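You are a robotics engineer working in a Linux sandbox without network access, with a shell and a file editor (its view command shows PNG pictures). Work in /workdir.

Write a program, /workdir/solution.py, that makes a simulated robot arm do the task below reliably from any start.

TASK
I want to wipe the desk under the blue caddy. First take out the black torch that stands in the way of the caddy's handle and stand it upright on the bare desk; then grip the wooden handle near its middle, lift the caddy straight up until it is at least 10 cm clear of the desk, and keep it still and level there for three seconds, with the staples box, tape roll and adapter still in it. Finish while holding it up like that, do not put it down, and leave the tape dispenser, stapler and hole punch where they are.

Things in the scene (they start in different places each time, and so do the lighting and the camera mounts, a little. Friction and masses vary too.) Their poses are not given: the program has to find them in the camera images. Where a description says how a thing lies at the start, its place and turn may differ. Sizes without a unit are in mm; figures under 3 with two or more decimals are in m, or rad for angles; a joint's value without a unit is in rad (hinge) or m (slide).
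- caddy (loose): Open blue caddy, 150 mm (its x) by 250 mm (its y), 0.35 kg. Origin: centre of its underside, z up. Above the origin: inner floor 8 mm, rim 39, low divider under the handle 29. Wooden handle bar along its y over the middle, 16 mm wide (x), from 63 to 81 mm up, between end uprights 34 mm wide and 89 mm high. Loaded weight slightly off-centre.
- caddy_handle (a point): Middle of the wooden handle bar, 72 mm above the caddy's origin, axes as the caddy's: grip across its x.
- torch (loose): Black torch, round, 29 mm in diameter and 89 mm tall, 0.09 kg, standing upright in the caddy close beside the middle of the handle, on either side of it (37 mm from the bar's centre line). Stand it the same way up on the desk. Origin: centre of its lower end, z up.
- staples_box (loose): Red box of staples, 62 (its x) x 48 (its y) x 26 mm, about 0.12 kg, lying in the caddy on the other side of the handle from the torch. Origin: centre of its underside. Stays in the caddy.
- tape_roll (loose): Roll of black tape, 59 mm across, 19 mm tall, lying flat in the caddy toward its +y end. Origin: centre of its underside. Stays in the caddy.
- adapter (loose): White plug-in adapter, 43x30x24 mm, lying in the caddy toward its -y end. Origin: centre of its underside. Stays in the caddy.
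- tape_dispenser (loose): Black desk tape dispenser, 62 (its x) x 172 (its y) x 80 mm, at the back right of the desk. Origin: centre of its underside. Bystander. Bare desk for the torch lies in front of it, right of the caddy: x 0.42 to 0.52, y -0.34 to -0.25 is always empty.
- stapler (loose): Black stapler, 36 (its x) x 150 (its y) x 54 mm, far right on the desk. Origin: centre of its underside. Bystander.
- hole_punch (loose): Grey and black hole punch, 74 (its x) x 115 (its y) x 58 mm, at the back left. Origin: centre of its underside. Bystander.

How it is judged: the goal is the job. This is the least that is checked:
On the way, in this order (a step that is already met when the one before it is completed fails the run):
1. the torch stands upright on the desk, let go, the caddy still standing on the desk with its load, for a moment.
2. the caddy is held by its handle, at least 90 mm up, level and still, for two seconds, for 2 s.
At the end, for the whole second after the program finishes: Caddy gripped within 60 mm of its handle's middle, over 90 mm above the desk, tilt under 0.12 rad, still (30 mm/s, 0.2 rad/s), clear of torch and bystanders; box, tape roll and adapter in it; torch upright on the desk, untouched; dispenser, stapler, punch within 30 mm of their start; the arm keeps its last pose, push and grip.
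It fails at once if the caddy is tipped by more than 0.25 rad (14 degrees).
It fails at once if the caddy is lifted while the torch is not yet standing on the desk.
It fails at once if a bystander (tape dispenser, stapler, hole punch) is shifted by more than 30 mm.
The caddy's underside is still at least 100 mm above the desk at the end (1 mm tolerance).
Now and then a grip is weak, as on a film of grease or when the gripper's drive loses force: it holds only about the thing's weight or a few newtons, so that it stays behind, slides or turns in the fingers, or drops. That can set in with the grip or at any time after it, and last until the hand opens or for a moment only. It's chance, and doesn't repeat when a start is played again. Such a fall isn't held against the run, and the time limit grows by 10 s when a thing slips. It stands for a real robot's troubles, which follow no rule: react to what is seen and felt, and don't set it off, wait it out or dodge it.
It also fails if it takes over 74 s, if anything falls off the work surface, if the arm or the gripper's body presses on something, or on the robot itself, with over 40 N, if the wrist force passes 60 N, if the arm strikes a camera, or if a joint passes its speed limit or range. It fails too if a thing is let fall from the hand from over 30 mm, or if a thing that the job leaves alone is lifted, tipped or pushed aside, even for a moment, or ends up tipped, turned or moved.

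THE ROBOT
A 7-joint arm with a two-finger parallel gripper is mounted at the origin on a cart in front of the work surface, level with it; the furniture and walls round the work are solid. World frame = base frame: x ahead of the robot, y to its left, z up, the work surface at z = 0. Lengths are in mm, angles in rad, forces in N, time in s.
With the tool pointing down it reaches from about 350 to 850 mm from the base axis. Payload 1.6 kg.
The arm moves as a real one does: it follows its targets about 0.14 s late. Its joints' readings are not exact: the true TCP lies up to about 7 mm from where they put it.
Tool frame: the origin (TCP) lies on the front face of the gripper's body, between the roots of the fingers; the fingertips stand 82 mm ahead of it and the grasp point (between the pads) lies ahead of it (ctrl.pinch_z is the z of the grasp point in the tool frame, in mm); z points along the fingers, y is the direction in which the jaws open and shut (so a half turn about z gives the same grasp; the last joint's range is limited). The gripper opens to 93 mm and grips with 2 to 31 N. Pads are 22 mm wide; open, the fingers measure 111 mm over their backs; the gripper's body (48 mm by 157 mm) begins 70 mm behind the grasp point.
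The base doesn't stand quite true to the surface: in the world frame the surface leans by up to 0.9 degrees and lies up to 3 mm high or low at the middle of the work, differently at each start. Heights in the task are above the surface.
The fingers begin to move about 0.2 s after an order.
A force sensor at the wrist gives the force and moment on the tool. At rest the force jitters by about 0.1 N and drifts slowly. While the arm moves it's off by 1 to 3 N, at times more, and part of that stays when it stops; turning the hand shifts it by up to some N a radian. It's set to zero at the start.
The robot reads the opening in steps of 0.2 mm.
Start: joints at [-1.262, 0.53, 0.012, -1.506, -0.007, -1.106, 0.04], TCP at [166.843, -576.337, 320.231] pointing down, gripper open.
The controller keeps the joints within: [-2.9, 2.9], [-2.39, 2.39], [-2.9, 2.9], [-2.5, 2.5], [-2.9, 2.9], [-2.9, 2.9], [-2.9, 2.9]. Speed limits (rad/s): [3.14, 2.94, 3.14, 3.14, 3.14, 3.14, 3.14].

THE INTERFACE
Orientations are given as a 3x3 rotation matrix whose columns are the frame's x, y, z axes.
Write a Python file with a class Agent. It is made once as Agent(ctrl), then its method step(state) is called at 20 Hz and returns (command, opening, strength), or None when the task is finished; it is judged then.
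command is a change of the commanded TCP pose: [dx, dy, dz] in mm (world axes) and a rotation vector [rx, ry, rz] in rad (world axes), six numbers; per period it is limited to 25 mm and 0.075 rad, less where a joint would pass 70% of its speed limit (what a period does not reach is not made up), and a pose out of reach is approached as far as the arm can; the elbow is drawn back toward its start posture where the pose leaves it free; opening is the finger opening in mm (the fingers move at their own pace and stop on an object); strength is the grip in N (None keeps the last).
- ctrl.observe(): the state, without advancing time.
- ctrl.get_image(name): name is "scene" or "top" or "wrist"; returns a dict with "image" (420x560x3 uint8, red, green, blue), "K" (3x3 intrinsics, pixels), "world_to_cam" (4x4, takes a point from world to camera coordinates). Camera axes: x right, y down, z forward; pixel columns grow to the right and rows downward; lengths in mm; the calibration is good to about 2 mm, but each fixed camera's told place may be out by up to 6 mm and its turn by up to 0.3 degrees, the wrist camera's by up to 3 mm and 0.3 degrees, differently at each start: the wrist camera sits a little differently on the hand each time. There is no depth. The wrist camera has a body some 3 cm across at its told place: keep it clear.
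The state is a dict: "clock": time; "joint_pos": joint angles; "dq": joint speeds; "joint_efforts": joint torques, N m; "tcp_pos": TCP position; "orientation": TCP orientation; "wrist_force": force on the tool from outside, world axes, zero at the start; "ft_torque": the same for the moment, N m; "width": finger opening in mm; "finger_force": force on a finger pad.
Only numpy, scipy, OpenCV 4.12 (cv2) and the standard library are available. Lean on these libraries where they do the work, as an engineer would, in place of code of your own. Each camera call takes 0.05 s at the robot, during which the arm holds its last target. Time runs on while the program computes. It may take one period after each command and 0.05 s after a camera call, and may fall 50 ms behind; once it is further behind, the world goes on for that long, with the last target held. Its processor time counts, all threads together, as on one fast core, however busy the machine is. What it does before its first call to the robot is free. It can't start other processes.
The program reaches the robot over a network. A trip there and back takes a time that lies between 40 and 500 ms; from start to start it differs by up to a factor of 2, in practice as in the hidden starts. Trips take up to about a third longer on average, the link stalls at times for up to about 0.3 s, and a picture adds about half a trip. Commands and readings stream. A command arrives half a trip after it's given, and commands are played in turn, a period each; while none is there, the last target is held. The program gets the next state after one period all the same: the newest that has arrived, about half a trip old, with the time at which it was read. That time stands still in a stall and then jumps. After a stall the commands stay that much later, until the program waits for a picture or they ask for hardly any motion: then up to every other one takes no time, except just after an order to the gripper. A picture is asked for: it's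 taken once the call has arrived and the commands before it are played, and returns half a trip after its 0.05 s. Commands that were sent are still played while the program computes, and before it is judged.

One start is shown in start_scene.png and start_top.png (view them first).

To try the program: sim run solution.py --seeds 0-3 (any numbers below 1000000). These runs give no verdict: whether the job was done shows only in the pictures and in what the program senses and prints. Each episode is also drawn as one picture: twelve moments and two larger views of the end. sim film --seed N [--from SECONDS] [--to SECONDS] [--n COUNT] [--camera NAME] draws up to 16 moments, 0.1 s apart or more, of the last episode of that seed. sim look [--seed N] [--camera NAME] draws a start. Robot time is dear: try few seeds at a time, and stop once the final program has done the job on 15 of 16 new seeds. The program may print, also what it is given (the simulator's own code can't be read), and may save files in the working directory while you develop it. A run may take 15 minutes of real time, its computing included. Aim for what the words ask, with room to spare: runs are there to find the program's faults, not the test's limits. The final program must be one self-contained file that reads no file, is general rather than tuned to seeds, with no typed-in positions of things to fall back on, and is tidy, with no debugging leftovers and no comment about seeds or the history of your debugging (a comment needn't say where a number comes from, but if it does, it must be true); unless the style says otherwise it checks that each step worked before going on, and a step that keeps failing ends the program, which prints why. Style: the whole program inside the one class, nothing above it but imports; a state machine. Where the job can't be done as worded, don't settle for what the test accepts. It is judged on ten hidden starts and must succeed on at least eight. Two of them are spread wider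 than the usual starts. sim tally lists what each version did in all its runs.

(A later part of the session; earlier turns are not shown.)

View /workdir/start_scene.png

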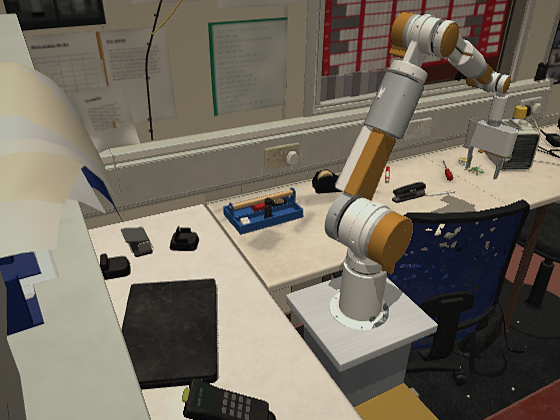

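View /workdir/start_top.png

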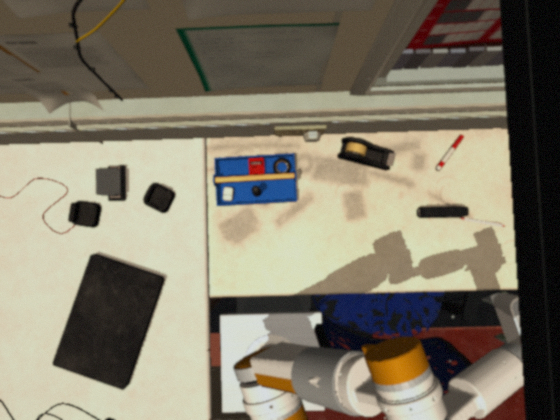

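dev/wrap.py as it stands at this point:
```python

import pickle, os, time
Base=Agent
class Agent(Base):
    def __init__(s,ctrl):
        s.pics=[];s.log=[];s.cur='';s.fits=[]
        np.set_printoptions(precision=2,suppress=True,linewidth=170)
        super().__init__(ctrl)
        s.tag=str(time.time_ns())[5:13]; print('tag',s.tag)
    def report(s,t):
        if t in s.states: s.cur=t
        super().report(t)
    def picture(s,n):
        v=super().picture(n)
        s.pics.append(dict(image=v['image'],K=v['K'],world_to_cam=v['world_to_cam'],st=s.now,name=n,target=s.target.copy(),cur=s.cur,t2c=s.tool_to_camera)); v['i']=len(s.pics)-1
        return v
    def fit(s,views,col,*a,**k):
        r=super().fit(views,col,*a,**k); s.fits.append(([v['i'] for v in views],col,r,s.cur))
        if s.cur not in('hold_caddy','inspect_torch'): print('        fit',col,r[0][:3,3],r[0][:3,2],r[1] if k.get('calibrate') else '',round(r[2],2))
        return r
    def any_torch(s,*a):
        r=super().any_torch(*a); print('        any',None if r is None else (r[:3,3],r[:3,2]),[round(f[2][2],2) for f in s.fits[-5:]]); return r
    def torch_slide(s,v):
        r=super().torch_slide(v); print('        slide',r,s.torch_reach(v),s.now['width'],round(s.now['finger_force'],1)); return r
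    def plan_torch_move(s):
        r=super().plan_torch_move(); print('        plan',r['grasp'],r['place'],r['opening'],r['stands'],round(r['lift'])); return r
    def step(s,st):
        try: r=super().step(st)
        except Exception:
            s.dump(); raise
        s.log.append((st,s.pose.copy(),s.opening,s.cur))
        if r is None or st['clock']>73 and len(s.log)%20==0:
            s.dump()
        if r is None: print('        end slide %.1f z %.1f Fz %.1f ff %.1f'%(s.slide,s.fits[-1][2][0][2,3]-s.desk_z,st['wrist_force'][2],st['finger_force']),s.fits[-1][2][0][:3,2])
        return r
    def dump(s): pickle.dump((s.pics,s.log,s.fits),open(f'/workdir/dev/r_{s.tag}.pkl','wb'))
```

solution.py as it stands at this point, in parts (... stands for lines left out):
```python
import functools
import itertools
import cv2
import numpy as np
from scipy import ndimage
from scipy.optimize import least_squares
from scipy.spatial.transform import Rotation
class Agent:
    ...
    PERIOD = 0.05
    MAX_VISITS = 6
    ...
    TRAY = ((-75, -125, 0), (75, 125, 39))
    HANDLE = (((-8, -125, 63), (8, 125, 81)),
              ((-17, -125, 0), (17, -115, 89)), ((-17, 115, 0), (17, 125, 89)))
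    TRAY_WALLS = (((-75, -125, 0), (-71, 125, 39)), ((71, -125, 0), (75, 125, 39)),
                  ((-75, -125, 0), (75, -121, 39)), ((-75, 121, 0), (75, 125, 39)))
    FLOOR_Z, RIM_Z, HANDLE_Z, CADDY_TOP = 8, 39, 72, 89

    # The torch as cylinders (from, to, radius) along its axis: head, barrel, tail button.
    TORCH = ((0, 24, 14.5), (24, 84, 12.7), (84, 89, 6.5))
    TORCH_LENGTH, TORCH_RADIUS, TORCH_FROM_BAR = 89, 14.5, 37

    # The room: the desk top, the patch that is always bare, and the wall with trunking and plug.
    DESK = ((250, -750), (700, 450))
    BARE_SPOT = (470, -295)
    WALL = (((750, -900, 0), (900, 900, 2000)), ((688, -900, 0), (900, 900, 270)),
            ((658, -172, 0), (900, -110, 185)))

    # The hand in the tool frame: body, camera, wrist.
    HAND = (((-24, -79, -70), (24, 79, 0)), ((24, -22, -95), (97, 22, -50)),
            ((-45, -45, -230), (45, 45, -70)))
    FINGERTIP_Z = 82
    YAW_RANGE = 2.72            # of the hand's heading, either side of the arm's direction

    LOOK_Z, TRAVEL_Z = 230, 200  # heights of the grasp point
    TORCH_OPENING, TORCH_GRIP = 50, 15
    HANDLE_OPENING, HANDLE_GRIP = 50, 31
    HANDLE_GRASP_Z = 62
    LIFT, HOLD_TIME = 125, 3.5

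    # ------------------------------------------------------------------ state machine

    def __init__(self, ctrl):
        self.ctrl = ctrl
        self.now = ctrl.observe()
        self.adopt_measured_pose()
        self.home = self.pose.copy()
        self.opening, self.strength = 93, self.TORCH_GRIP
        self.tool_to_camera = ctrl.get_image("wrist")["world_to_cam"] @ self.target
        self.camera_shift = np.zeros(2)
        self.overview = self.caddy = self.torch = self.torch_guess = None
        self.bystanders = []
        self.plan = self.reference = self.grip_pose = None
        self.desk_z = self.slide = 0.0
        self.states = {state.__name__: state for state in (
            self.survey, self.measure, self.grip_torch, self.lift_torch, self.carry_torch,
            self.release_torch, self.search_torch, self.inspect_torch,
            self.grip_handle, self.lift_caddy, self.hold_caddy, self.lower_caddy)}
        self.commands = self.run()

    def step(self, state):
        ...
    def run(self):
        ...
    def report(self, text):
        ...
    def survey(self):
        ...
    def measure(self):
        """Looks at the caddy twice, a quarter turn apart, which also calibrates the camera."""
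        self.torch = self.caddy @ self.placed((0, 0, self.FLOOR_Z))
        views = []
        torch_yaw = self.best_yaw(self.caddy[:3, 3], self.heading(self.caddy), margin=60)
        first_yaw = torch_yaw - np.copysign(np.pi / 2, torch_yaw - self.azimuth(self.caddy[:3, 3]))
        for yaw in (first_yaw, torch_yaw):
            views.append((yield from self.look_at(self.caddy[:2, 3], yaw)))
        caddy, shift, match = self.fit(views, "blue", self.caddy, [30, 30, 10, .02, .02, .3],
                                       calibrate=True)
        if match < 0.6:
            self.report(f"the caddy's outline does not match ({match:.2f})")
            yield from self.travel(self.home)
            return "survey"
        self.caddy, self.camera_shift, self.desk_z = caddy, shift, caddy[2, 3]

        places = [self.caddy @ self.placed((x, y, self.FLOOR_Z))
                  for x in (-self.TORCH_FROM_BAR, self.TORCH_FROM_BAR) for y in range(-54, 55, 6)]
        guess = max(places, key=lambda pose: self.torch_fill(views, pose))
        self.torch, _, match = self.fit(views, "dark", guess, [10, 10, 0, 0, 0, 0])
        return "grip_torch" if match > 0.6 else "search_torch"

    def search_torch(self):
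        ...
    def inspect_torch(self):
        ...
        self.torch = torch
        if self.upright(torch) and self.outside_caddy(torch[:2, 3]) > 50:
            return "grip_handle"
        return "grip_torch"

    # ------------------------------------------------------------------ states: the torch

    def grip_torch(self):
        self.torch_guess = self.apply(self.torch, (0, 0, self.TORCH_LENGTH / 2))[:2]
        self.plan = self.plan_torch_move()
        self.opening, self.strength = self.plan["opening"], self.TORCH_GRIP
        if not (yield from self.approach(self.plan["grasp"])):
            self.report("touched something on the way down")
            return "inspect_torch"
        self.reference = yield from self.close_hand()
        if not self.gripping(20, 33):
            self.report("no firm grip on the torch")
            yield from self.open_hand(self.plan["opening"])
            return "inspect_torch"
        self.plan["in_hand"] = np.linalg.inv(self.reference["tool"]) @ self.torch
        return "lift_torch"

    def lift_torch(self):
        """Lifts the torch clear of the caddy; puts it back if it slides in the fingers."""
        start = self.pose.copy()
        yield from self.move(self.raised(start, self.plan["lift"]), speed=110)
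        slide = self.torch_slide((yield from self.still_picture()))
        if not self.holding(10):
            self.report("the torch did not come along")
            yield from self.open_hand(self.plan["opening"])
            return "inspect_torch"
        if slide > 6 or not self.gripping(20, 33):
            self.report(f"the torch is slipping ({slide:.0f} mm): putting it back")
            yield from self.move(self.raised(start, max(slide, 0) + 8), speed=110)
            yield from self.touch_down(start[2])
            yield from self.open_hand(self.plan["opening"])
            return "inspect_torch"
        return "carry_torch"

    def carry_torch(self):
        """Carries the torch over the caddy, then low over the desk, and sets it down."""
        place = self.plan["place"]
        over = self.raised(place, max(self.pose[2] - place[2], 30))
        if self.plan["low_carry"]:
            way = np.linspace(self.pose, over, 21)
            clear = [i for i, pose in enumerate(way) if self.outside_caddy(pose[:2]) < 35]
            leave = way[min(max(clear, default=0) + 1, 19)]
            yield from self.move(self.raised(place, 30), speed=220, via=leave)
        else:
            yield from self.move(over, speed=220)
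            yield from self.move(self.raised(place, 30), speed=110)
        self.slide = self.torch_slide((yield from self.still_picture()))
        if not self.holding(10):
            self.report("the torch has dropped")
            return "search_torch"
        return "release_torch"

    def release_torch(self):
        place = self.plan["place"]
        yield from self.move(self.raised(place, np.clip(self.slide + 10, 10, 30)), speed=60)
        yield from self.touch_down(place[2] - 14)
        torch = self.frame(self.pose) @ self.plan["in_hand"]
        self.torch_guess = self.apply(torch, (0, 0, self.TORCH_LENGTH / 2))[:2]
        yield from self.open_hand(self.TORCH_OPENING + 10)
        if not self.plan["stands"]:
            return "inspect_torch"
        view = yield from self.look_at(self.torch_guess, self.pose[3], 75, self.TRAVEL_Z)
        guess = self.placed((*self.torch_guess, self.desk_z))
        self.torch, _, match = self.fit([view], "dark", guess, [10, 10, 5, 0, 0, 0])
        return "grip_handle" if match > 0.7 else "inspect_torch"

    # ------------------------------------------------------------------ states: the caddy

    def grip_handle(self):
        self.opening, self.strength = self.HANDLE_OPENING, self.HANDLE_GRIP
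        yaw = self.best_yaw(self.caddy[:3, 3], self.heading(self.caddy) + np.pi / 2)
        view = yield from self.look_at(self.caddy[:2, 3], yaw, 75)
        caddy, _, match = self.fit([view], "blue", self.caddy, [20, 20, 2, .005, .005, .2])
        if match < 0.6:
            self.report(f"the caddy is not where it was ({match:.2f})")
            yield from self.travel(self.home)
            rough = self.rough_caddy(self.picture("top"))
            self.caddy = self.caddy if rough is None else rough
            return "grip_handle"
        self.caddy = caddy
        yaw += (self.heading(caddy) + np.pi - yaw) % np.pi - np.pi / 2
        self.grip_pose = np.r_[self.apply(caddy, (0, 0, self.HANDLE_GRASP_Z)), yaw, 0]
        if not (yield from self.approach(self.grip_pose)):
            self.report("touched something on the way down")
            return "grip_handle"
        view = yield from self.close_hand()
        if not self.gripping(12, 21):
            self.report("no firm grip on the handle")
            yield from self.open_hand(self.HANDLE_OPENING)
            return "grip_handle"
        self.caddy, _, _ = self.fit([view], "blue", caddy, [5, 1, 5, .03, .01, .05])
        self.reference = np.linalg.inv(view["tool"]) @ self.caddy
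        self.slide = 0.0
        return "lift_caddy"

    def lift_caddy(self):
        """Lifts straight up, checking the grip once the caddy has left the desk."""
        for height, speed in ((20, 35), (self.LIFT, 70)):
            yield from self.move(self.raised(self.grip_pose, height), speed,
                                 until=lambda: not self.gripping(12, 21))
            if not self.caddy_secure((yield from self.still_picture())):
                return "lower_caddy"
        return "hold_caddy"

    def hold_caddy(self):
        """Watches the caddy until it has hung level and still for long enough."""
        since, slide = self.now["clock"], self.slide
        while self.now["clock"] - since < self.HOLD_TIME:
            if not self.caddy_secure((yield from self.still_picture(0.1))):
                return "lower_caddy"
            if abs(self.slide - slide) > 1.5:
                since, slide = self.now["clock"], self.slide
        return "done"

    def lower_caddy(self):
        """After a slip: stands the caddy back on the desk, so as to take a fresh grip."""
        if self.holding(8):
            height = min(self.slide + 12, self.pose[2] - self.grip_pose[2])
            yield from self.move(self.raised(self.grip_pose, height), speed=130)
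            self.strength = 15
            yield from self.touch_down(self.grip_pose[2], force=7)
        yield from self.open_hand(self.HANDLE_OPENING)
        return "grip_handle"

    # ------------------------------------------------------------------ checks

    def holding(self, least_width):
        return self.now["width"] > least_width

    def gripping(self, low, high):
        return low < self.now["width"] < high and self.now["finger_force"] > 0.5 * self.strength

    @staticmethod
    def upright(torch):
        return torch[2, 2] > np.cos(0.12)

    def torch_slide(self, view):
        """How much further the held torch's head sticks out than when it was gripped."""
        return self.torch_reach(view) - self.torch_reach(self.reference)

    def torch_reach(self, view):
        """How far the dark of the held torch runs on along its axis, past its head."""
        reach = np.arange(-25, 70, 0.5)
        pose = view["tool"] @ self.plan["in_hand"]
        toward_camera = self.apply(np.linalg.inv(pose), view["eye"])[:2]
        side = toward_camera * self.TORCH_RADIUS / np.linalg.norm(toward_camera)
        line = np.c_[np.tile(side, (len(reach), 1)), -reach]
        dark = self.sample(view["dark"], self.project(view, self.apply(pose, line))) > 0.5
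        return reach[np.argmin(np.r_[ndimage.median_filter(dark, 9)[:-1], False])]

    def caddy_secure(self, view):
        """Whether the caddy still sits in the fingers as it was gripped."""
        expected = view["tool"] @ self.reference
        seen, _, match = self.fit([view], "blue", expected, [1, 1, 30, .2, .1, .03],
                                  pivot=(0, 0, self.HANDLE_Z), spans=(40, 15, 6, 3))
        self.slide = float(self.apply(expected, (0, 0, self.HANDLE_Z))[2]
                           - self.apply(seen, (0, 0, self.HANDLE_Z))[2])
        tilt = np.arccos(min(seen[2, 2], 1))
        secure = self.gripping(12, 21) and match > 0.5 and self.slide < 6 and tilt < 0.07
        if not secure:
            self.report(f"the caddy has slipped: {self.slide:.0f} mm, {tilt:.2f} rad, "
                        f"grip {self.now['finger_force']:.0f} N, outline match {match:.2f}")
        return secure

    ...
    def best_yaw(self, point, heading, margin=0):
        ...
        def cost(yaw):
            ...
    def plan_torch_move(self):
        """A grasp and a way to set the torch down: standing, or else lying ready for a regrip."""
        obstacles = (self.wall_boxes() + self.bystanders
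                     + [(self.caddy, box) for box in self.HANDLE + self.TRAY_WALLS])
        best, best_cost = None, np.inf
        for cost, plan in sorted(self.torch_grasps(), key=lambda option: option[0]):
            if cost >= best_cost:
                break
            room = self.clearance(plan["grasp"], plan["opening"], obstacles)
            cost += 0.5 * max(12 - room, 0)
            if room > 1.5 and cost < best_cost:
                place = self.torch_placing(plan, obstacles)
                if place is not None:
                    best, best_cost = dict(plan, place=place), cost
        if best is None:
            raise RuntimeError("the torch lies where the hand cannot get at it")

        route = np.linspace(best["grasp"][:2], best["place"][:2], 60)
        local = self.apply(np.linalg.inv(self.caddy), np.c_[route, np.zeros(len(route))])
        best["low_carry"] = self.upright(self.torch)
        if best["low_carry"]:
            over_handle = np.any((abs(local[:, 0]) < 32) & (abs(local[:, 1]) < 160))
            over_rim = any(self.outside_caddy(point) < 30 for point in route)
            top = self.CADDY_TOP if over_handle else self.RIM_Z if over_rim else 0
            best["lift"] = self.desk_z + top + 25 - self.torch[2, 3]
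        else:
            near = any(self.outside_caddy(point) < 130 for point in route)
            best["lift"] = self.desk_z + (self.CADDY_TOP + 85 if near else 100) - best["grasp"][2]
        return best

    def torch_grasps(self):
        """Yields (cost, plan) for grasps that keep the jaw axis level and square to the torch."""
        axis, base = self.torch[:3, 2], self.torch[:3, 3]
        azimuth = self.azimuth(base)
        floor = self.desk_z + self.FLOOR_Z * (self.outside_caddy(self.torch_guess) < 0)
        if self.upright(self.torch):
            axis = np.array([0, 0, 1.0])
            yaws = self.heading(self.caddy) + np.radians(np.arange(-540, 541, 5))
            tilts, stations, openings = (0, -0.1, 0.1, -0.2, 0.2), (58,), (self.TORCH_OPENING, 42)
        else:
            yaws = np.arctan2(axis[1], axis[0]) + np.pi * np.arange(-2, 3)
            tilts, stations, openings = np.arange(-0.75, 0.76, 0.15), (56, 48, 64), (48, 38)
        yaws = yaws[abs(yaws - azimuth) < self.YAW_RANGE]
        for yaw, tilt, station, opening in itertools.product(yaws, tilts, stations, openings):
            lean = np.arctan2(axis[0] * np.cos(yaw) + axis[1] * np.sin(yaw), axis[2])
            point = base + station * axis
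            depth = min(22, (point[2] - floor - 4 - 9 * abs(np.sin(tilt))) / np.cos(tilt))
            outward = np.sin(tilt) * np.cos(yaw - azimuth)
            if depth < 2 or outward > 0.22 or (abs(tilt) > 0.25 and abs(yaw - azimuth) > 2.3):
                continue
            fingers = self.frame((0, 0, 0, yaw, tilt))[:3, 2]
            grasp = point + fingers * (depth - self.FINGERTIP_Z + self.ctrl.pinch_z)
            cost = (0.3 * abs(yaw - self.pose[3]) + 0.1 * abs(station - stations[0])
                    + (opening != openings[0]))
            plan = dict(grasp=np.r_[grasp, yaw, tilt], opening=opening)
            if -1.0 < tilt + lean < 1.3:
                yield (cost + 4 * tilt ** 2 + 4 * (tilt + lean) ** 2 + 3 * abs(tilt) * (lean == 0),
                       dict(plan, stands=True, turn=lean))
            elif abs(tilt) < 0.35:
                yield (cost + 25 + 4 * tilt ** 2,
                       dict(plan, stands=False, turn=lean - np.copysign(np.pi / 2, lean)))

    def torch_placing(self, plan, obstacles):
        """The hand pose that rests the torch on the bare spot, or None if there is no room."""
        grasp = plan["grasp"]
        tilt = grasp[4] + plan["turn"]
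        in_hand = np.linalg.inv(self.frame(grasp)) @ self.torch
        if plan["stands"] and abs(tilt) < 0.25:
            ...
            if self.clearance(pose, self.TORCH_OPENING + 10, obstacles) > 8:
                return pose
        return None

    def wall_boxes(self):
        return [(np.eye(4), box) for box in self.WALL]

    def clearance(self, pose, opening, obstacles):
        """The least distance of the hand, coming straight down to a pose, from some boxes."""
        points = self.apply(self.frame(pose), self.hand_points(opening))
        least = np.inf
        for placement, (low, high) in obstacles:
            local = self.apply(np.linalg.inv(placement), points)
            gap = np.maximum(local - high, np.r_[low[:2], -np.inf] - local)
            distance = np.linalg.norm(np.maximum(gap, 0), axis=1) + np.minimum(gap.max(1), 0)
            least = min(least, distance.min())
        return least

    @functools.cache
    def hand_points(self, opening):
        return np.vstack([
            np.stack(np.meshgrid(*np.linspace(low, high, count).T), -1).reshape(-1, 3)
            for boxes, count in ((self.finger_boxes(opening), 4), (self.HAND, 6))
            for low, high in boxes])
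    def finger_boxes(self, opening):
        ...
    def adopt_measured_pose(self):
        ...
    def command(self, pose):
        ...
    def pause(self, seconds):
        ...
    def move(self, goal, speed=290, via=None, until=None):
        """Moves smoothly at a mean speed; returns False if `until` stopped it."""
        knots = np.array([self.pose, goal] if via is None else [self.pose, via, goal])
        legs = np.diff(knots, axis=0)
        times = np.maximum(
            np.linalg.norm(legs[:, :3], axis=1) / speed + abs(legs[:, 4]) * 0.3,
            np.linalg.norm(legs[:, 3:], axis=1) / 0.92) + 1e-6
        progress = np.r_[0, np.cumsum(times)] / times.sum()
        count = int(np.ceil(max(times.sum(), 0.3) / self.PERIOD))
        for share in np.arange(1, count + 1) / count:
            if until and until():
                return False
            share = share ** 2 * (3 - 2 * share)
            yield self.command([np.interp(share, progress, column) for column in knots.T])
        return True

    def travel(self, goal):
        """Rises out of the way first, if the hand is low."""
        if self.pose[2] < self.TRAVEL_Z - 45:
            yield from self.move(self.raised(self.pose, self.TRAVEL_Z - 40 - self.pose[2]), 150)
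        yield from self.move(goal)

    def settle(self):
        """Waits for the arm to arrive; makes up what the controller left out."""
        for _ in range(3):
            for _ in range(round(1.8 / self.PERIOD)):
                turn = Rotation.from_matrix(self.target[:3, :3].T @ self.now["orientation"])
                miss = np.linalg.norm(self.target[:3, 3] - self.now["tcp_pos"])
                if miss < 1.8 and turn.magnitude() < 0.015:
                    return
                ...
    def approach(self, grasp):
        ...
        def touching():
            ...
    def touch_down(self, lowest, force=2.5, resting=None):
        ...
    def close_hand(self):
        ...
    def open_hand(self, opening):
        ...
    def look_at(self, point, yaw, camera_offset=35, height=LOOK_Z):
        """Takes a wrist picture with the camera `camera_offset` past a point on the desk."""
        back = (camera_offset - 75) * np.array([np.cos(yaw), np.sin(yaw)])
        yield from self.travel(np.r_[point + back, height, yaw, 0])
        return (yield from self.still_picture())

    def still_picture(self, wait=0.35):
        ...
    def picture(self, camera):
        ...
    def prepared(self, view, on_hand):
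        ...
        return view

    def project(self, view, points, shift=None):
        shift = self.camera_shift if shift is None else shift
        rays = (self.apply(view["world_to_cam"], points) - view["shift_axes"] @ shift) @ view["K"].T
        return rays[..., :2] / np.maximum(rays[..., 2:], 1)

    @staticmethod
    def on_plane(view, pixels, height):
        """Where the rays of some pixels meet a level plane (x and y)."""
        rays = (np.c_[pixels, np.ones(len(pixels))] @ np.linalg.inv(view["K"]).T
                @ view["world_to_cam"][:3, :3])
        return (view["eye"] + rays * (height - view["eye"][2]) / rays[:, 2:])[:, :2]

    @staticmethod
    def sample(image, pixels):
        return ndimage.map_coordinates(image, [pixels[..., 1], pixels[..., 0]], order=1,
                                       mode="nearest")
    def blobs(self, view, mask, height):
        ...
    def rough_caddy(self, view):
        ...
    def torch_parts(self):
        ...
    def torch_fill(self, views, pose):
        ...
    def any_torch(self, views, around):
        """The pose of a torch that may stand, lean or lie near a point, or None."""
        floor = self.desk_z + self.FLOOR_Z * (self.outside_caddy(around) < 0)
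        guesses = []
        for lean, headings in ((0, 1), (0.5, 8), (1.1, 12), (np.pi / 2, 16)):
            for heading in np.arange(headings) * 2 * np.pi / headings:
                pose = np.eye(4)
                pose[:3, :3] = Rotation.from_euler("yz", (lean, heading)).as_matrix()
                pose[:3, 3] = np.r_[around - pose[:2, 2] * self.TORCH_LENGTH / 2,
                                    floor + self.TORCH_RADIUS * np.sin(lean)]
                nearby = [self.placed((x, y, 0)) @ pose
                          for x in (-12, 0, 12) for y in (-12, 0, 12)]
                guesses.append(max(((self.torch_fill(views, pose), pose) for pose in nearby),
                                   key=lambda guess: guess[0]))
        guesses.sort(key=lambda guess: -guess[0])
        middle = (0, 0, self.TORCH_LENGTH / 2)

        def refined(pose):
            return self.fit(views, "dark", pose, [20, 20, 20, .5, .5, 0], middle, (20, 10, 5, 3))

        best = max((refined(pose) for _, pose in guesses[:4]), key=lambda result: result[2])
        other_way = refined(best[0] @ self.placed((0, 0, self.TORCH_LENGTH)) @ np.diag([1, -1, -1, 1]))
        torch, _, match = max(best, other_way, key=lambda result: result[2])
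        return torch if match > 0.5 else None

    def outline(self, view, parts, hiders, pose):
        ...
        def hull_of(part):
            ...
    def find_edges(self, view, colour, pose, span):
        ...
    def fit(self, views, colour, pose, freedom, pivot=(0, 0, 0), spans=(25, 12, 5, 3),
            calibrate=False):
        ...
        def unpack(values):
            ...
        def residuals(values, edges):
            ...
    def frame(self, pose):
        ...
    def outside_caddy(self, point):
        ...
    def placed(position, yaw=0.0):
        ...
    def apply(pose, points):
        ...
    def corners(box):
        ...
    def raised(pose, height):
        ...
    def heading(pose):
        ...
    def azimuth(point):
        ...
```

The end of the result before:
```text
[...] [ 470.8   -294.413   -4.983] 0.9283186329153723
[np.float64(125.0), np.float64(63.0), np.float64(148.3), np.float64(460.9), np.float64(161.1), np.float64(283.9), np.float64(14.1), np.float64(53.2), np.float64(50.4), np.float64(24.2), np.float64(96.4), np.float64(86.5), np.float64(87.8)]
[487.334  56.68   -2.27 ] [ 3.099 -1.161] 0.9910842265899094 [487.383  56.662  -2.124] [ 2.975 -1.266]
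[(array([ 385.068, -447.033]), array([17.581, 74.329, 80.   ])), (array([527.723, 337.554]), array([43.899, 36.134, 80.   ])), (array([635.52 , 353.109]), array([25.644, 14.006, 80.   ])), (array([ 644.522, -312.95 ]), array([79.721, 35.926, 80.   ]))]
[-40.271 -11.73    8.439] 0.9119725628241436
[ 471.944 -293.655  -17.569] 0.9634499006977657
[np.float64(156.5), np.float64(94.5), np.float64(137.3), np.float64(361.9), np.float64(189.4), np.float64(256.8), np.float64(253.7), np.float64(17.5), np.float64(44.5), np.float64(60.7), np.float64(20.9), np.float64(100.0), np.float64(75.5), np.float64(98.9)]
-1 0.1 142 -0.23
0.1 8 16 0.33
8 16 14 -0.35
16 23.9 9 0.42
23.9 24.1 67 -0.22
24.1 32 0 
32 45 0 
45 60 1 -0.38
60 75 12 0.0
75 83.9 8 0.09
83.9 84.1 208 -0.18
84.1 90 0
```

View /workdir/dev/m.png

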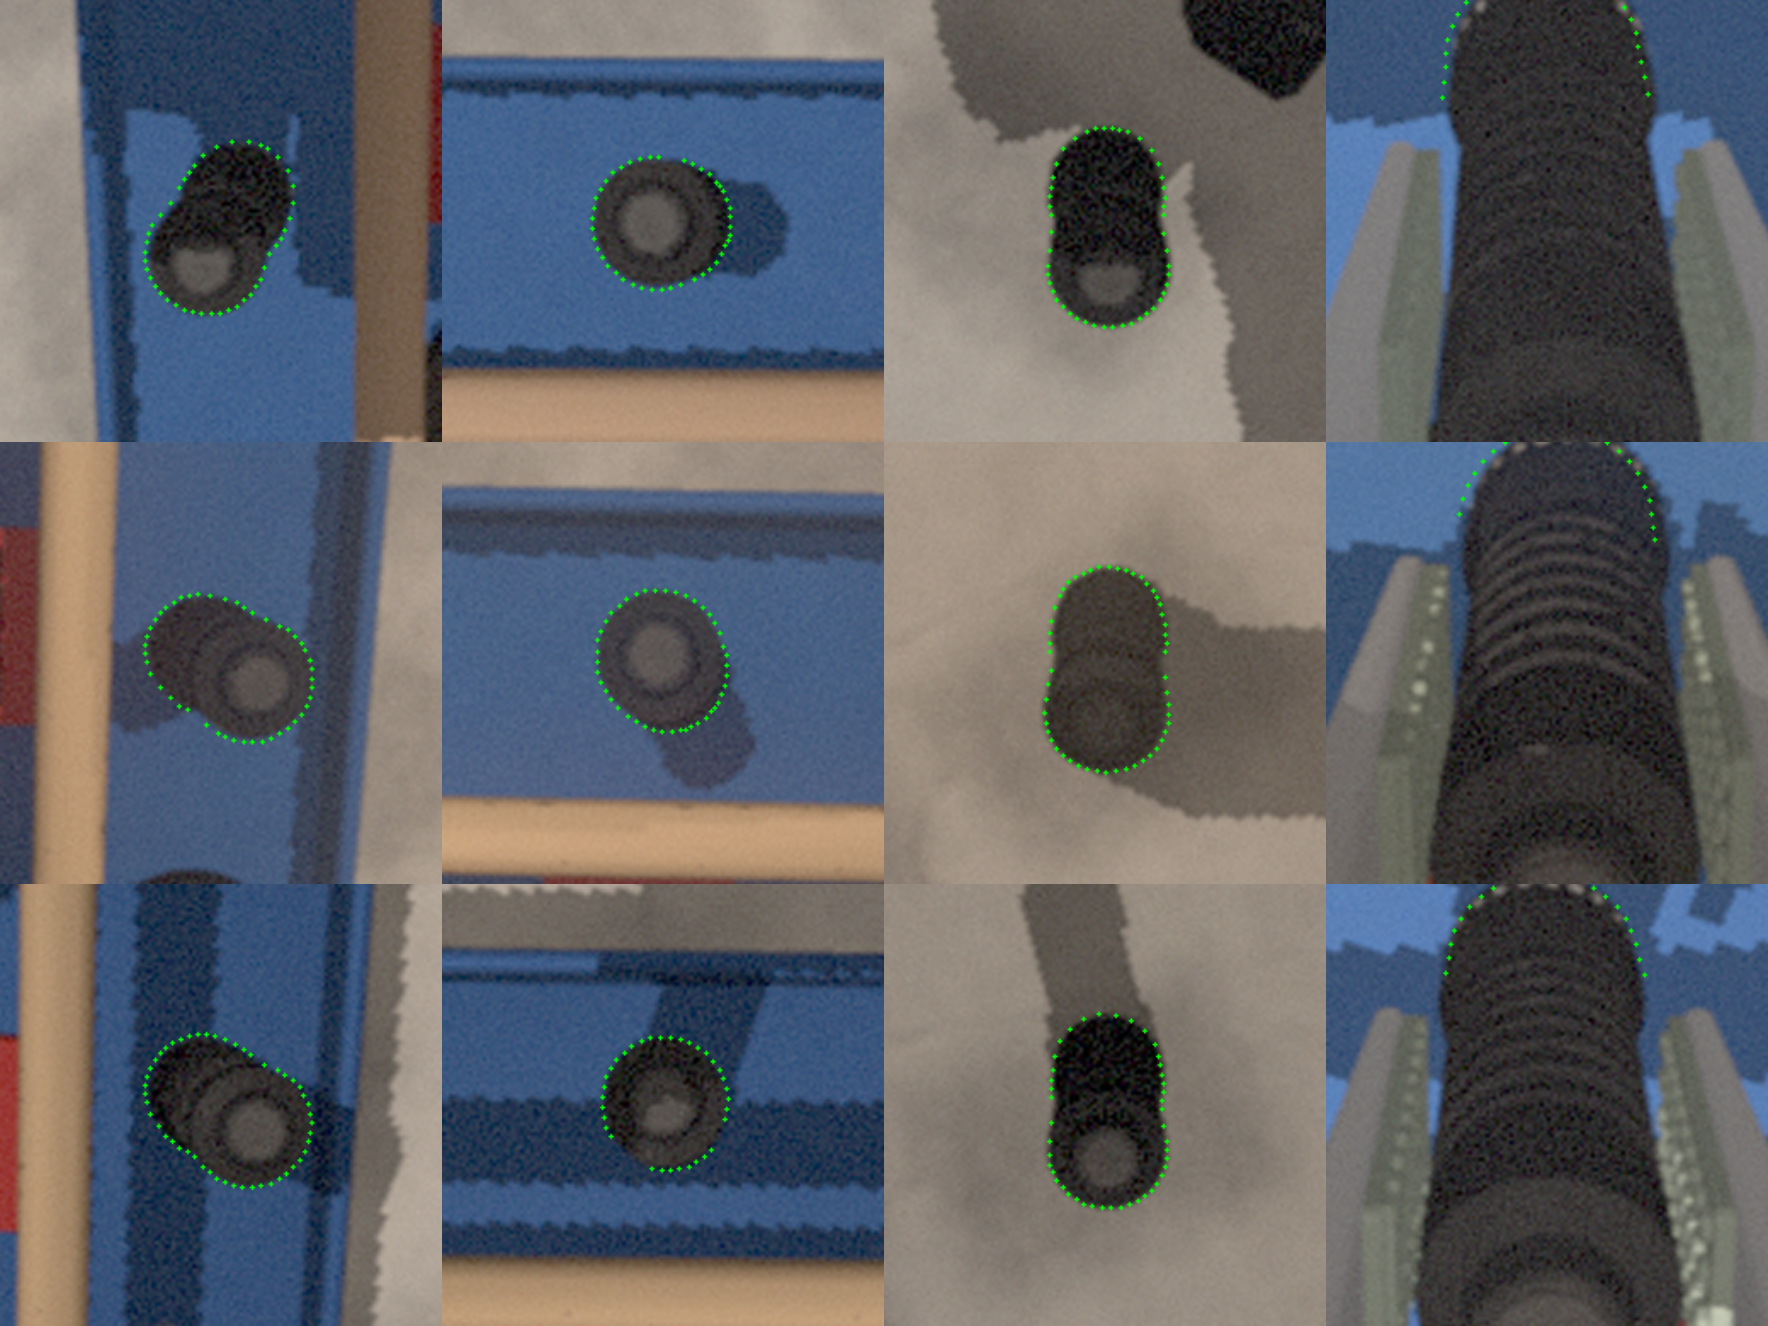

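```bash
cd /workdir; python3 - <<'E'
s=open('solution.py').read()
def rep(a,b):
    global s
    assert s.count(a)==1,(s.count(a),a)
    s=s.replace(a,b)
def func(name,new):
    global s
    i=s.index('    def '+name+'('); 
    import re
    m=re.search(r'\n\n    (def |@|# -)',s[i:]); j=i+m.start()
    s=s[:i]+new.strip('\n')+s[j:]
rep('BARE_SPOT = (470, -295)','BARE_PATCH = ((420, -340), (520, -250))')
rep('HANDLE_GRASP_Z = 62','HANDLE_GRASP_Z = 58')
rep('LIFT, HOLD_TIME = 125, 3.5','LIFT, HOLD_TIME = 128, 3.5')
rep('TORCH_OPENING, TORCH_GRIP = 50, 15','TORCH_OPENING, TORCH_GRIP, TORCH_SETTING_GRIP = 50, 18, 9')
rep('HANDLE_OPENING, HANDLE_GRIP = 50, 31','HANDLE_OPENING, HANDLE_GRIP, HANDLE_SETTING_GRIP = 50, 31, 16')
rep('self.bystanders = []\n','self.bystanders, self.blocked_grasps = [], []\n')
rep('self.plan = self.reference = self.grip_pose = None','self.plan = self.grip_view = self.grip_pose = self.caddy_in_hand = None')
func('grip_torch','''
    def grip_torch(self):
        self.torch_guess = self.apply(self.torch, self.TORCH_MIDDLE)[:2]
        self.plan = self.plan_torch_move()
        self.opening, self.strength = self.plan["opening"], self.TORCH_GRIP
        creep = 3 if self.upright(self.torch) else 12
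        if not (yield from self.approach(self.plan["grasp"], creep)):
            self.report("touched something on the way down")
            self.blocked_grasps.append(self.plan["grasp"])
            return "inspect_torch"
        self.grip_view = yield from self.close_hand()
        if not self.gripping(self.TORCH_WIDTHS):
            self.report("no firm grip on the torch")
            yield from self.open_hand(self.plan["opening"])
            return "inspect_torch"
        self.plan["in_hand"] = np.linalg.inv(self.grip_view["tool"]) @ self.torch
        return "lift_torch"
''')
func('lift_torch','''
    def lift_torch(self):
        """Lifts the torch clear of the caddy; puts it back if it slides in the fingers."""
        start = self.pose.copy()
        yield from self.move(self.raised(start, self.plan["lift"]), speed=110)
        self.slide = self.torch_slide((yield from self.still_picture()))
        if self.gripping(self.TORCH_WIDTHS) and abs(self.slide) < 6:
            return "carry_torch"
        if self.hand_empty():
            self.report("the torch did not come along")
        else:
            self.report(f"the torch is slipping ({self.slide:.0f} mm): putting it back")
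            yield from self.set_down(start, start[2], self.TORCH_SETTING_GRIP)
        yield from self.open_hand(self.plan["opening"])
        return "inspect_torch"
''')
func('carry_torch','''
    def carry_torch(self):
        """Carries the torch over the caddy and down to just above the bare desk."""
        hover = self.raised(self.plan["place"], 35)
        over = self.raised(hover, max(self.pose[2] - hover[2], 0))
        if self.upright(self.torch):
            way = np.linspace(self.pose, over, 21)
            near = [i for i, pose in enumerate(way) if self.outside_caddy(pose[:2]) < 35]
            yield from self.move(hover, speed=220, via=way[min(max(near, default=0) + 1, 19)])
        else:
            for goal in (self.untilted(self.pose), self.untilted(over), over, hover):
                yield from self.move(goal, speed=220)
        self.slide = self.torch_slide((yield from self.still_picture()))
        if self.hand_empty():
            self.report("the torch has dropped")
            return "search_torch"
        return "release_torch"
''')
func('release_torch','''
    def release_torch(self):
        """Sets the torch down, lets go, and checks that it stands."""
        place = self.plan["place"]
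        yield from self.set_down(place, place[2] - 14, self.TORCH_SETTING_GRIP)
        self.torch_guess = self.apply(self.frame(self.pose) @ self.plan["in_hand"],
                                      self.TORCH_MIDDLE)[:2]
        yield from self.open_hand(self.TORCH_OPENING)
        if not self.plan["stands"]:
            return "inspect_torch"
        view = yield from self.look_at(self.torch_guess, self.pose[3], 75, self.TRAVEL_Z)
        guess = self.placed((*self.torch_guess, self.desk_z))
        self.torch, _, match = self.fit([view], "dark", guess, [10, 10, 5, 0, 0, 0])
        return "grip_handle" if match > 0.75 else "inspect_torch"
''')
rep('(yield from self.approach(self.grip_pose))','(yield from self.approach(self.grip_pose, creep=3))')
rep('''        if not self.gripping(12, 21):
            self.report("no firm''','''        if not self.gripping(self.HANDLE_WIDTHS):
            self.report("no firm''')
rep('self.reference = np.linalg.inv(view["tool"]) @ self.caddy','self.caddy_in_hand = np.linalg.inv(view["tool"]) @ self.caddy')
func('lift_caddy','''
    def lift_caddy(self):
        """Lifts straight up, checking the grip once the caddy has left the desk."""
        for height, speed, slide_limit in ((20, 35, 4), (self.LIFT, 70, self.SLIDE_LIMIT)):
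            yield from self.move(self.raised(self.grip_pose, height), speed,
                                 until=lambda: not self.gripping(self.HANDLE_WIDTHS))
            if not self.caddy_secure((yield from self.still_picture()), slide_limit):
                return "lower_caddy"
        return "hold_caddy"
''')
func('hold_caddy','''
    def hold_caddy(self):
        """Watches the caddy until it has hung level and still for long enough.

        One small slide that stops only restarts the count; a second calls for a fresh grip.
        """
        since, settled_at, slides = self.now["clock"], self.slide, int(self.slide > 1.5)
        while self.now["clock"] - since < self.HOLD_TIME:
            if not self.caddy_secure((yield from self.still_picture(0.1)), self.SLIDE_LIMIT):
                return "lower_caddy"
            if abs(self.slide - settled_at) > 1.5:
                self.report(f"the caddy has slid by {self.slide:.0f} mm")
                since, settled_at, slides = self.now["clock"], self.slide, slides + 1
                if slides > 1:
                    return "lower_caddy"
        if self.pose[2] < self.grip_pose[2] + self.LIFT - 1:
            return "lift_caddy"
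        return "done"
''')
rep('''        if self.pose[2] < self.grip_pose[2] + self.LIFT - 1:
            return "lift_caddy"
''','')
rep('''            yield from self.move(self.raised(self.grip_pose, height), speed,
                                 until=lambda: not self.gripping(self.HANDLE_WIDTHS))
            if not self.caddy_secure((yield from self.still_picture()), slide_limit):
''','''            lifted = yield from self.move(self.raised(self.grip_pose, height), speed,
                                          until=lambda: not self.gripping(self.HANDLE_WIDTHS))
            if not (lifted and self.caddy_secure((yield from self.still_picture()), slide_limit)):
''')
func('lower_caddy','''
    def lower_caddy(self):
        """After a slip: stands the caddy back on the desk, so as to take a fresh grip."""
        if not self.hand_empty():
            yield from self.set_down(self.grip_pose, self.grip_pose[2], self.HANDLE_SETTING_GRIP)
        yield from self.open_hand(self.HANDLE_OPENING)
        return "grip_handle"
''')
func('holding','''
    def hand_empty(self):
        return self.now["width"] < 8
''')
func('gripping','''
    def gripping(self, widths):
        return (widths[0] < self.now["width"] < widths[1]
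                and self.now["finger_force"] > 0.5 * self.strength)
''')
func('torch_slide','''
    def torch_slide(self, view):
        """How much further the held torch's head sticks out than when it was gripped.

        A slide shows all round the head, a dark background only here and there.
        """
        return min((self.torch_reach(view, side) - self.torch_reach(self.grip_view, side)
                    for side in np.linspace(-0.8, 0.8, 5)), key=abs)
''')
func('torch_reach','''
    def torch_reach(self, view, side):
        """How far the dark of the held torch runs on past its head, along one side of it."""
        reach = np.arange(-15, 70, 0.5)
        pose = view["tool"] @ self.plan["in_hand"]
        facing = self.azimuth(self.apply(np.linalg.inv(pose), view["eye"]))
        line = self.apply(self.placed((0, 0, 0), facing + side),
                          [(self.TORCH_RADIUS - 2, 0, -length) for length in reach])
        dark = self.sample(view["dark"], self.project(view, self.apply(pose, line))) > 0.5
        return reach[np.argmin(np.r_[ndimage.median_filter(dark, 9)[:-1], False])]
''')
rep('def caddy_secure(self, view):','def caddy_secure(self, view, slide_limit):')
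rep('view["tool"] @ self.reference','view["tool"] @ self.caddy_in_hand')
rep('''        secure = self.gripping(12, 21) and match > 0.5 and self.slide < 6 and tilt < 0.07
''','''        secure = (self.gripping(self.HANDLE_WIDTHS) and match > 0.5
                  and self.slide < slide_limit and tilt < self.TILT_LIMIT)
''')
rep('''    LIFT, HOLD_TIME = 128, 3.5
''','''    TORCH_WIDTHS, HANDLE_WIDTHS = (20, 34), (12, 21)  # finger openings that mean "held"
    LIFT, HOLD_TIME = 128, 3.5
    SLIDE_LIMIT, TILT_LIMIT = 12, 0.07
''')
rep('''TORCH_FROM_BAR = 89, 14.5, 37
''','''TORCH_FROM_BAR = 89, 14.5, 37
    TORCH_MIDDLE = (0, 0, TORCH_LENGTH / 2)
''')
rep('''        best["low_carry"] = self.upright(self.torch)
        if best["low_carry"]:''','''        if self.upright(self.torch):''')
rep('''        best, best_cost = None, np.inf
''','''        spot = self.bare_spot()
        best, best_cost = None, np.inf
''')
rep('self.torch_placing(plan, obstacles)','self.torch_placing(plan, spot, obstacles)')
rep('''                    + (opening != openings[0]))
            plan = dict(grasp=np.r_[grasp, yaw, tilt], opening=opening)
''','''                    + (opening != openings[0])
                    + sum(8 * (np.linalg.norm(grasp - pose[:3]) < 7) for pose in self.blocked_grasps))
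            plan = dict(grasp=np.r_[grasp, yaw, tilt], opening=opening)
''')
func('torch_placing','''
    def bare_spot(self):
        """The place well inside the bare patch that is furthest from everything."""
        def room(spot):
            return min([self.outside_caddy(spot) - 30] + [
                self.box_distance(np.array([(*spot, 0)]), *thing) for thing in self.bystanders])
        low, high = np.add(self.BARE_PATCH, [[25], [-25]])
        return max(itertools.product(*np.linspace(low, high, 3).T), key=room)

    def torch_placing(self, plan, spot, obstacles):
        """The hand pose that rests the torch on a spot, or None if there is no room for it.

        A hand that leans far points sideways, where the arm is neither folded nor singular.
        """
        grasp = plan["grasp"]
        tilt, present = grasp[4] + plan["turn"], grasp[3] - self.azimuth(grasp)
        in_hand = np.linalg.inv(self.frame(grasp)) @ self.torch
        height = self.desk_z + (self.TORCH_LENGTH / 2 if plan["stands"] else self.TORCH_RADIUS)
        if not plan["stands"]:
            turns = (1.5, -1.5)
        elif abs(tilt) < 0.25:
            turns = np.arange(-2.2, 2.3, 0.2)
        else:
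            turns = np.outer((1, -1), (1.6, 1.9, 2.2) if tilt > 0 else (1.5, 1.1, 0.6)).ravel()
        for turn in sorted(turns, key=lambda turn: abs(turn - present)):
            pose = np.array([0, 0, 0, self.azimuth(spot) + turn, tilt])
            pose[:3] = np.r_[spot, height] - self.apply(self.frame(pose) @ in_hand, self.TORCH_MIDDLE)
            lowest = self.apply(self.frame(pose), self.hand_points(self.TORCH_OPENING))[:, 2].min()
            if lowest > self.desk_z and self.clearance(pose, self.TORCH_OPENING, obstacles) > 8:
                return pose
        return None
''')
func('clearance','''
    def clearance(self, pose, opening, obstacles):
        """The least distance of the hand, coming straight down to a pose, from some boxes."""
        points = self.apply(self.frame(pose), self.hand_points(opening))
        return min(self.box_distance(points, *obstacle) for obstacle in obstacles)

    def box_distance(self, points, placement, box):
        """The least distance of some points from a box or the space under it, negative inside."""
        local = self.apply(np.linalg.inv(placement), points)
        gap = np.maximum(local - box[1], np.r_[box[0][:2], -np.inf] - local)
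        return np.min(np.linalg.norm(np.maximum(gap, 0), axis=1) + np.minimum(gap.max(1), 0))
''')
rep('''        knots = np.array([self.pose, goal] if via is None else [self.pose, via, goal])
''','''        knots = np.array([self.pose, goal] if via is None else [self.pose, via, goal])
        if np.allclose(knots, self.pose):
            return True
''')
func('travel','''
    def travel(self, goal):
        """Rises out of the way and straightens the hand before it goes anywhere."""
        if self.pose[2] < self.TRAVEL_Z - 45:
            yield from self.move(self.raised(self.pose, self.TRAVEL_Z - 40 - self.pose[2]), 150)
        if abs(self.pose[4]) > 0.25:
            yield from self.move(self.untilted(self.pose))
        yield from self.move(goal)
''')
func('approach','''
    def approach(self, grasp, creep):
        """Comes straight down to a grasp; backs off and returns False if something is in the way."""
        above = self.raised(grasp, max(self.desk_z + 135 - grasp[2], 60))
        yield from self.move(above, speed=200, via=np.r_[grasp[:2], self.TRAVEL_Z, grasp[3], 0])
        yield from self.settle()
        limit = self.now["wrist_force"][2] + 6
        yield from self.move(self.raised(grasp, creep), speed=70,
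                             until=lambda: self.now["wrist_force"][2] > limit)
        if not (yield from self.creep_down(grasp[2], limit)):
            return True
        shortfall = self.now["tcp_pos"][2] - self.frame(grasp)[2, 3]
        yield from self.move(self.raised(grasp, shortfall + 1.5) if shortfall < 6 else above, 120)
        return shortfall < 6

    def set_down(self, nominal, lowest, strength):
        """Lowers what is held until it rests on something, allowing for its slide in the fingers.

        The last part is done with a lighter grip, which limits the push of an early touch.
        """
        yield from self.move(self.raised(nominal, min(self.pose[2] - nominal[2], 45)), speed=130)
        self.strength = strength
        yield from self.pause(0.15)
        limit = self.now["wrist_force"][2] + (2.5 if self.now["width"] > self.HANDLE_WIDTHS[1] else 7)
        height = min(max(self.slide, 0) + 9, self.pose[2] - nominal[2])
        yield from self.move(self.raised(nominal, height), speed=60)
        yield from self.creep_down(lowest, limit)
''')
func('touch_down','''
    def creep_down(self, lowest, force_limit):
        """Creeps down until something pushes back (True) or the height is reached (False).

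        The target never leads the measured pose by much, whatever the delay of the link.
        """
        for _ in range(round(12 / self.PERIOD)):
            if self.now["wrist_force"][2] > force_limit:
                return True
            lead = self.now["tcp_pos"][2] - self.target[2, 3]
            if self.pose[2] < lowest + 0.01 and lead < 1.5:
                return False
            drop = np.clip(min(4 - lead, self.pose[2] - lowest), 0, 0.7)
            yield self.command(self.raised(self.pose, -drop))
        raise RuntimeError("the arm does not get down")
''')
rep('''        limit = self.now["wrist_force"][2] + (2.5 if self.now["width"] > self.HANDLE_WIDTHS[1] else 7)
''','''        limit = self.now["wrist_force"][2] + push
''')
rep('def set_down(self, nominal, lowest, strength):','def set_down(self, nominal, lowest, strength, push):')
rep('start, start[2], self.TORCH_SETTING_GRIP)','start, start[2], self.TORCH_SETTING_GRIP, push=3)')
rep('place[2] - 14, self.TORCH_SETTING_GRIP)','place[2] - 14, self.TORCH_SETTING_GRIP, push=3)')
rep('self.grip_pose[2], self.HANDLE_SETTING_GRIP)','self.grip_pose[2], self.HANDLE_SETTING_GRIP,\n                                     push=5)')
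rep('''        yield from self.travel(np.r_[point + back, height, yaw, 0])
''','''        x, y = point + back
        yield from self.travel(np.array([np.clip(x, *self.LOOK_X), y, height, yaw, 0]))
''')
rep('''    TORCH_OPENING, TORCH_GRIP,''','''    LOOK_X = (330, 600)          # clear of the arm's base and of the wall
    TORCH_OPENING, TORCH_GRIP,''')
rep('''    @staticmethod
    def heading(''','''    @staticmethod
    def untilted(pose):
        return np.r_[pose[:4], 0]

    @staticmethod
    def heading(''')
rep('''        middle = (0, 0, self.TORCH_LENGTH / 2)

''','''
''')
rep('[20, 20, 20, .5, .5, 0], middle, (20, 10, 5, 3))','[20, 20, 20, .5, .5, 0], self.TORCH_MIDDLE,\n                            spans=(20, 10, 5, 3))')
open('solution.py','w').write(s)
E
sed -i 's/r,s.torch_reach(v),/r,/' dev/wrap.py
cat > dev/drop.py <<'E'

Logged=Agent
class Agent(Logged):
    """dev only: lets go of the torch once, to exercise the recovery"""
    dropped=False
    def command(s,pose):
        if not s.dropped and s.cur=='carry_torch' and s.outside_caddy(s.pose[:2])>DROP_AT:
            s.dropped=True; s.opening=60; s.cnt=8
        if s.dropped and s.cnt>0:
            s.cnt-=1
            if s.cnt==0: s.opening=0
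        return super().command(pose)
E
(cat solution.py dev/wrap.py dev/drop.py; echo "DROP_AT=-15") > dev/td.py; sim run dev/td.py --seeds 3-5
```

```text
seed 3: ran (47.98 s, 0.34 s of it while the program computed)
  peaks (forces smoothed over 0.04 s; joint_speed as a share of its limit): {'wrist_N': 9.71, 'joint_speed': 0.57}
  printed:
    tag 14372674
      0.1 s  survey
      0.3 s  measure
            fit blue [533.34  52.01  -2.82] [-0.01 -0.01  1.  ] [1.53 0.65] 0.99
            fit dark [542.94  93.48   5.73] [-0.01 -0.01  1.  ]  0.91
      5.5 s  grip_torch
            plan [542.94  93.48  53.53  -1.61   0.  ] [ 445.78 -275.13   44.99   -2.35    0.  ] 50 True 105
      8.9 s  lift_torch
            slide 3.0 28.712 11.0
     10.4 s  carry_torch
            slide -1.5 0.388 0.0
     12.8 s  the torch has dropped
     12.8 s  search_torch
     15.5 s  inspect_torch
            any (array([ 479.27, -113.07,   11.6 ]), array([-0.52, -0.85, -0.06])) [np.float64(0.44), np.float64(0.6), np.float64(0.59), np.float64(0.59), np.float64(0.83)]
     18.8 s  grip_torch
            plan [ 447.46 -165.42   16.01   -2.12   -0.6 ] [ 449.48 -268.2    58.06   -2.15    1.03] 48 True 81
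     23.8 s  lift_torch
            slide -0.5 28.517999999999997 18.0
     25.0 s  carry_torch
            slide 8.0 28.517999999999997 18.0
     28.2 s  release_torch
            fit dark [ 445.47 -273.3   -16.73] [0. 0. 1.]  0.95
     33.7 s  grip_handle
            fit blue [533.6   52.12  -2.61] [-0.01 -0.01  1.  ]  0.99
            fit blue [533.55  51.06  -2.49] [-0.01 -0.01  1.  ]  0.99
     39.8 s  lift_caddy
            fit blue [533.39  51.19  17.45] [-0.01 -0.01  1.  ]  0.99
            fit blue [533.29  51.1  125.16] [-0.01 -0.01  1.  ]  0.99
     43.0 s  hold_caddy
     46.6 s  done: the caddy is held up, level and still
            end slide 0.2 z 128.0 Fz -6.7 ff 31.0 [-0.01 -0.01  1.  ]
seed 4: ran (79.88 s, 1.57 s of it while the program computed)
  peaks (forces smoothed over 0.04 s; joint_speed as a share of its limit): {'wrist_N': 20.8, 'joint_speed': 0.37}
  printed:
    tag 14372717
      0.1 s  survey
      0.3 s  measure
            fit blue [525.68  15.03  -2.29] [ 0.01 -0.    1.  ] [1.37 0.31] 0.99
            fit dark [553.48  39.42   5.49] [ 0.01 -0.    1.  ]  0.89
      5.7 s  grip_torch
            plan [553.48  39.42  53.29  -2.47   0.  ] [ 494.61 -274.82   45.51   -2.71    0.  ] 50 True 106
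      9.1 s  lift_torch
            slide 18.0 28.517999999999997 18.0
     10.6 s  the torch is slipping (18 mm): putting it back
     14.4 s  inspect_torch
            any (array([552.98,  40.99,   2.23]), array([ 0.01, -0.01,  1.  ])) [np.float64(0.98), np.float64(0.39), np.float64(0.37), np.float64(0.32), np.float64(0.56)]
     17.6 s  grip_torch
            plan [552.98  40.99  50.03  -2.47   0.  ] [ 494.66 -274.36   45.51   -2.71    0.  ] 50 True 109
     22.0 s  no firm grip on the torch
     22.4 s  inspect_torch
            any (array([551.98,  42.18,   2.29]), array([ 0.01, -0.01,  1.  ])) [np.float64(0.97), np.float64(0.39), np.float64(0.32), np.float64(0.39), np.float64(0.56)]
     25.6 s  grip_torch
            plan [551.98  42.18  50.09  -2.47   0.  ] [ 494.65 -274.36   45.51   -2.71    0.  ] 50 True 109
     30.1 s  lift_torch
            slide 16.5 28.517999999999997 18.0
     31.6 s  the torch is slipping (16 mm): putting it back
     35.3 s  inspect_torch
            any (array([551.09,  43.39,   2.57]), array([ 0.01, -0.01,  1.  ])) [np.float64(0.98), np.float64(0.39), np.float64(0.4), np.float64(0.39), np.float64(0.57)]
     38.6 s  grip_torch
            plan [551.09  43.39  50.37  -2.47   0.  ] [ 494.68 -274.37   45.51   -2.71    0.  ] 50 True 109
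     43.7 s  lift_torch
            slide 16.5 28.517999999999997 18.0
     45.2 s  the torch is slipping (16 mm): putting it back
     48.7 s  inspect_torch
            any (array([550.23,  44.24,   2.52]), array([ 0.01, -0.01,  1.  ])) [np.float64(0.97), np.float64(0.39), np.float64(0.39), np.float64(0.43), np.float64(0.56)]
     51.9 s  grip_torch
            plan [550.23  44.24  50.32  -2.47   0.  ] [ 494.72 -274.39   45.51   -2.71    0.  ] 50 True 109
     56.3 s  lift_torch
            slide 17.0 28.517999999999997 18.0
     57.8 s  the torch is slipping (17 mm): putting it back
     61.6 s  inspect_torch
            any (array([549.32,  45.27,   2.41]), array([ 0.01, -0.01,  1.  ])) [np.float64(0.98), np.float64(0.39), np.float64(0.4), np.float64(0.33), np.float64(0.56)]
     64.8 s  grip_torch
            plan [549.32  45.27  50.21  -2.47   0.  ] [ 494.68 -274.42   45.51   -2.71    0.  ] 50 True 109
     69.6 s  lift_torch
            slide 16.0 28.517999999999997 18.0
     71.1 s  the torch is slipping (16 mm): putting it back
     75.0 s  inspect_torch
            any (array([548.5 ,  46.45,   2.63]), array([ 0.01, -0.01,  1.  ])) [np.float64(0.97), np.float64(0.39), np.float64(0.35), np.float64(0.4), np.float64(0.56)]
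     78.3 s  gave up in grip_torch: this step keeps failing
            end slide 16.0 z 77.8 Fz 0.1 ff 0.0 [-0.01 -0.01 -1.  ]
seed 5: ran (49.37 s, 0.37 s of it while the program computed)
  peaks (forces smoothed over 0.04 s; joint_speed as a share of its limit): {'wrist_N': 10.64, 'joint_speed': 0.59}
  printed:
    tag 14372669
      0.1 s  survey
      0.2 s  measure
            fit blue [514.34 173.09  -2.29] [ 0.01 -0.01  1.  ] [-0.73 -0.83] 0.99
            fit dark [524.03 129.95   5.12] [ 0.01 -0.01  1.  ]  0.92
      5.8 s  grip_torch
            plan [524.03 129.95  52.92  -1.71   0.  ] [ 470.2  -274.42   45.51   -2.53    0.  ] 50 True 57
      9.4 s  lift_torch
            slide 0.0 28.517999999999997 18.0
     10.4 s  carry_torch
            slide -19.0 0.388 0.0
     12.8 s  the torch has dropped
     12.8 s  search_torch
     15.6 s  inspect_torch
            any (array([517.11,  49.75,   8.08]), array([ 0.11, -0.99, -0.01])) [np.float64(0.58), np.float64(0.62), np.float64(0.5), np.float64(0.85), np.float64(0.62)]
     19.5 s  grip_torch
            plan [523.04  -2.14  16.25  -1.46  -0.45] [ 474.67 -267.53   49.83   -2.13    1.13] 48 True 155
     24.1 s  lift_torch
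            slide 0.0 28.517999999999997 18.0
     26.0 s  carry_torch
            slide 0.0 28.517999999999997 18.0
     29.9 s  release_torch
            fit dark [ 474.64 -269.08  -20.47] [0. 0. 1.]  0.96
     35.2 s  grip_handle
            fit blue [514.35 173.34  -2.26] [ 0.01 -0.01  1.  ]  1.0
            fit blue [514.33 173.21  -1.97] [ 0.   -0.01  1.  ]  1.0
     41.3 s  lift_caddy
            fit blue [513.99 173.25  18.11] [ 0.01 -0.01  1.  ]  1.0
            fit blue [514.06 173.15 125.82] [ 0.   -0.01  1.  ]  0.97
     44.4 s  hold_caddy
     48.0 s  done: the caddy is held up, level and still
            end slide 0.1 z 128.1 Fz -5.5 ff 31.0 [ 0.   -0.01  1.  ]
seed 3 drawn, picture: /workdir/pics/film_9_3.png
seed 4 drawn, picture: /workdir/pics/film_9_4.png
seed 5 drawn, picture: /workdir/pics/film_9_5.png
3 run
```

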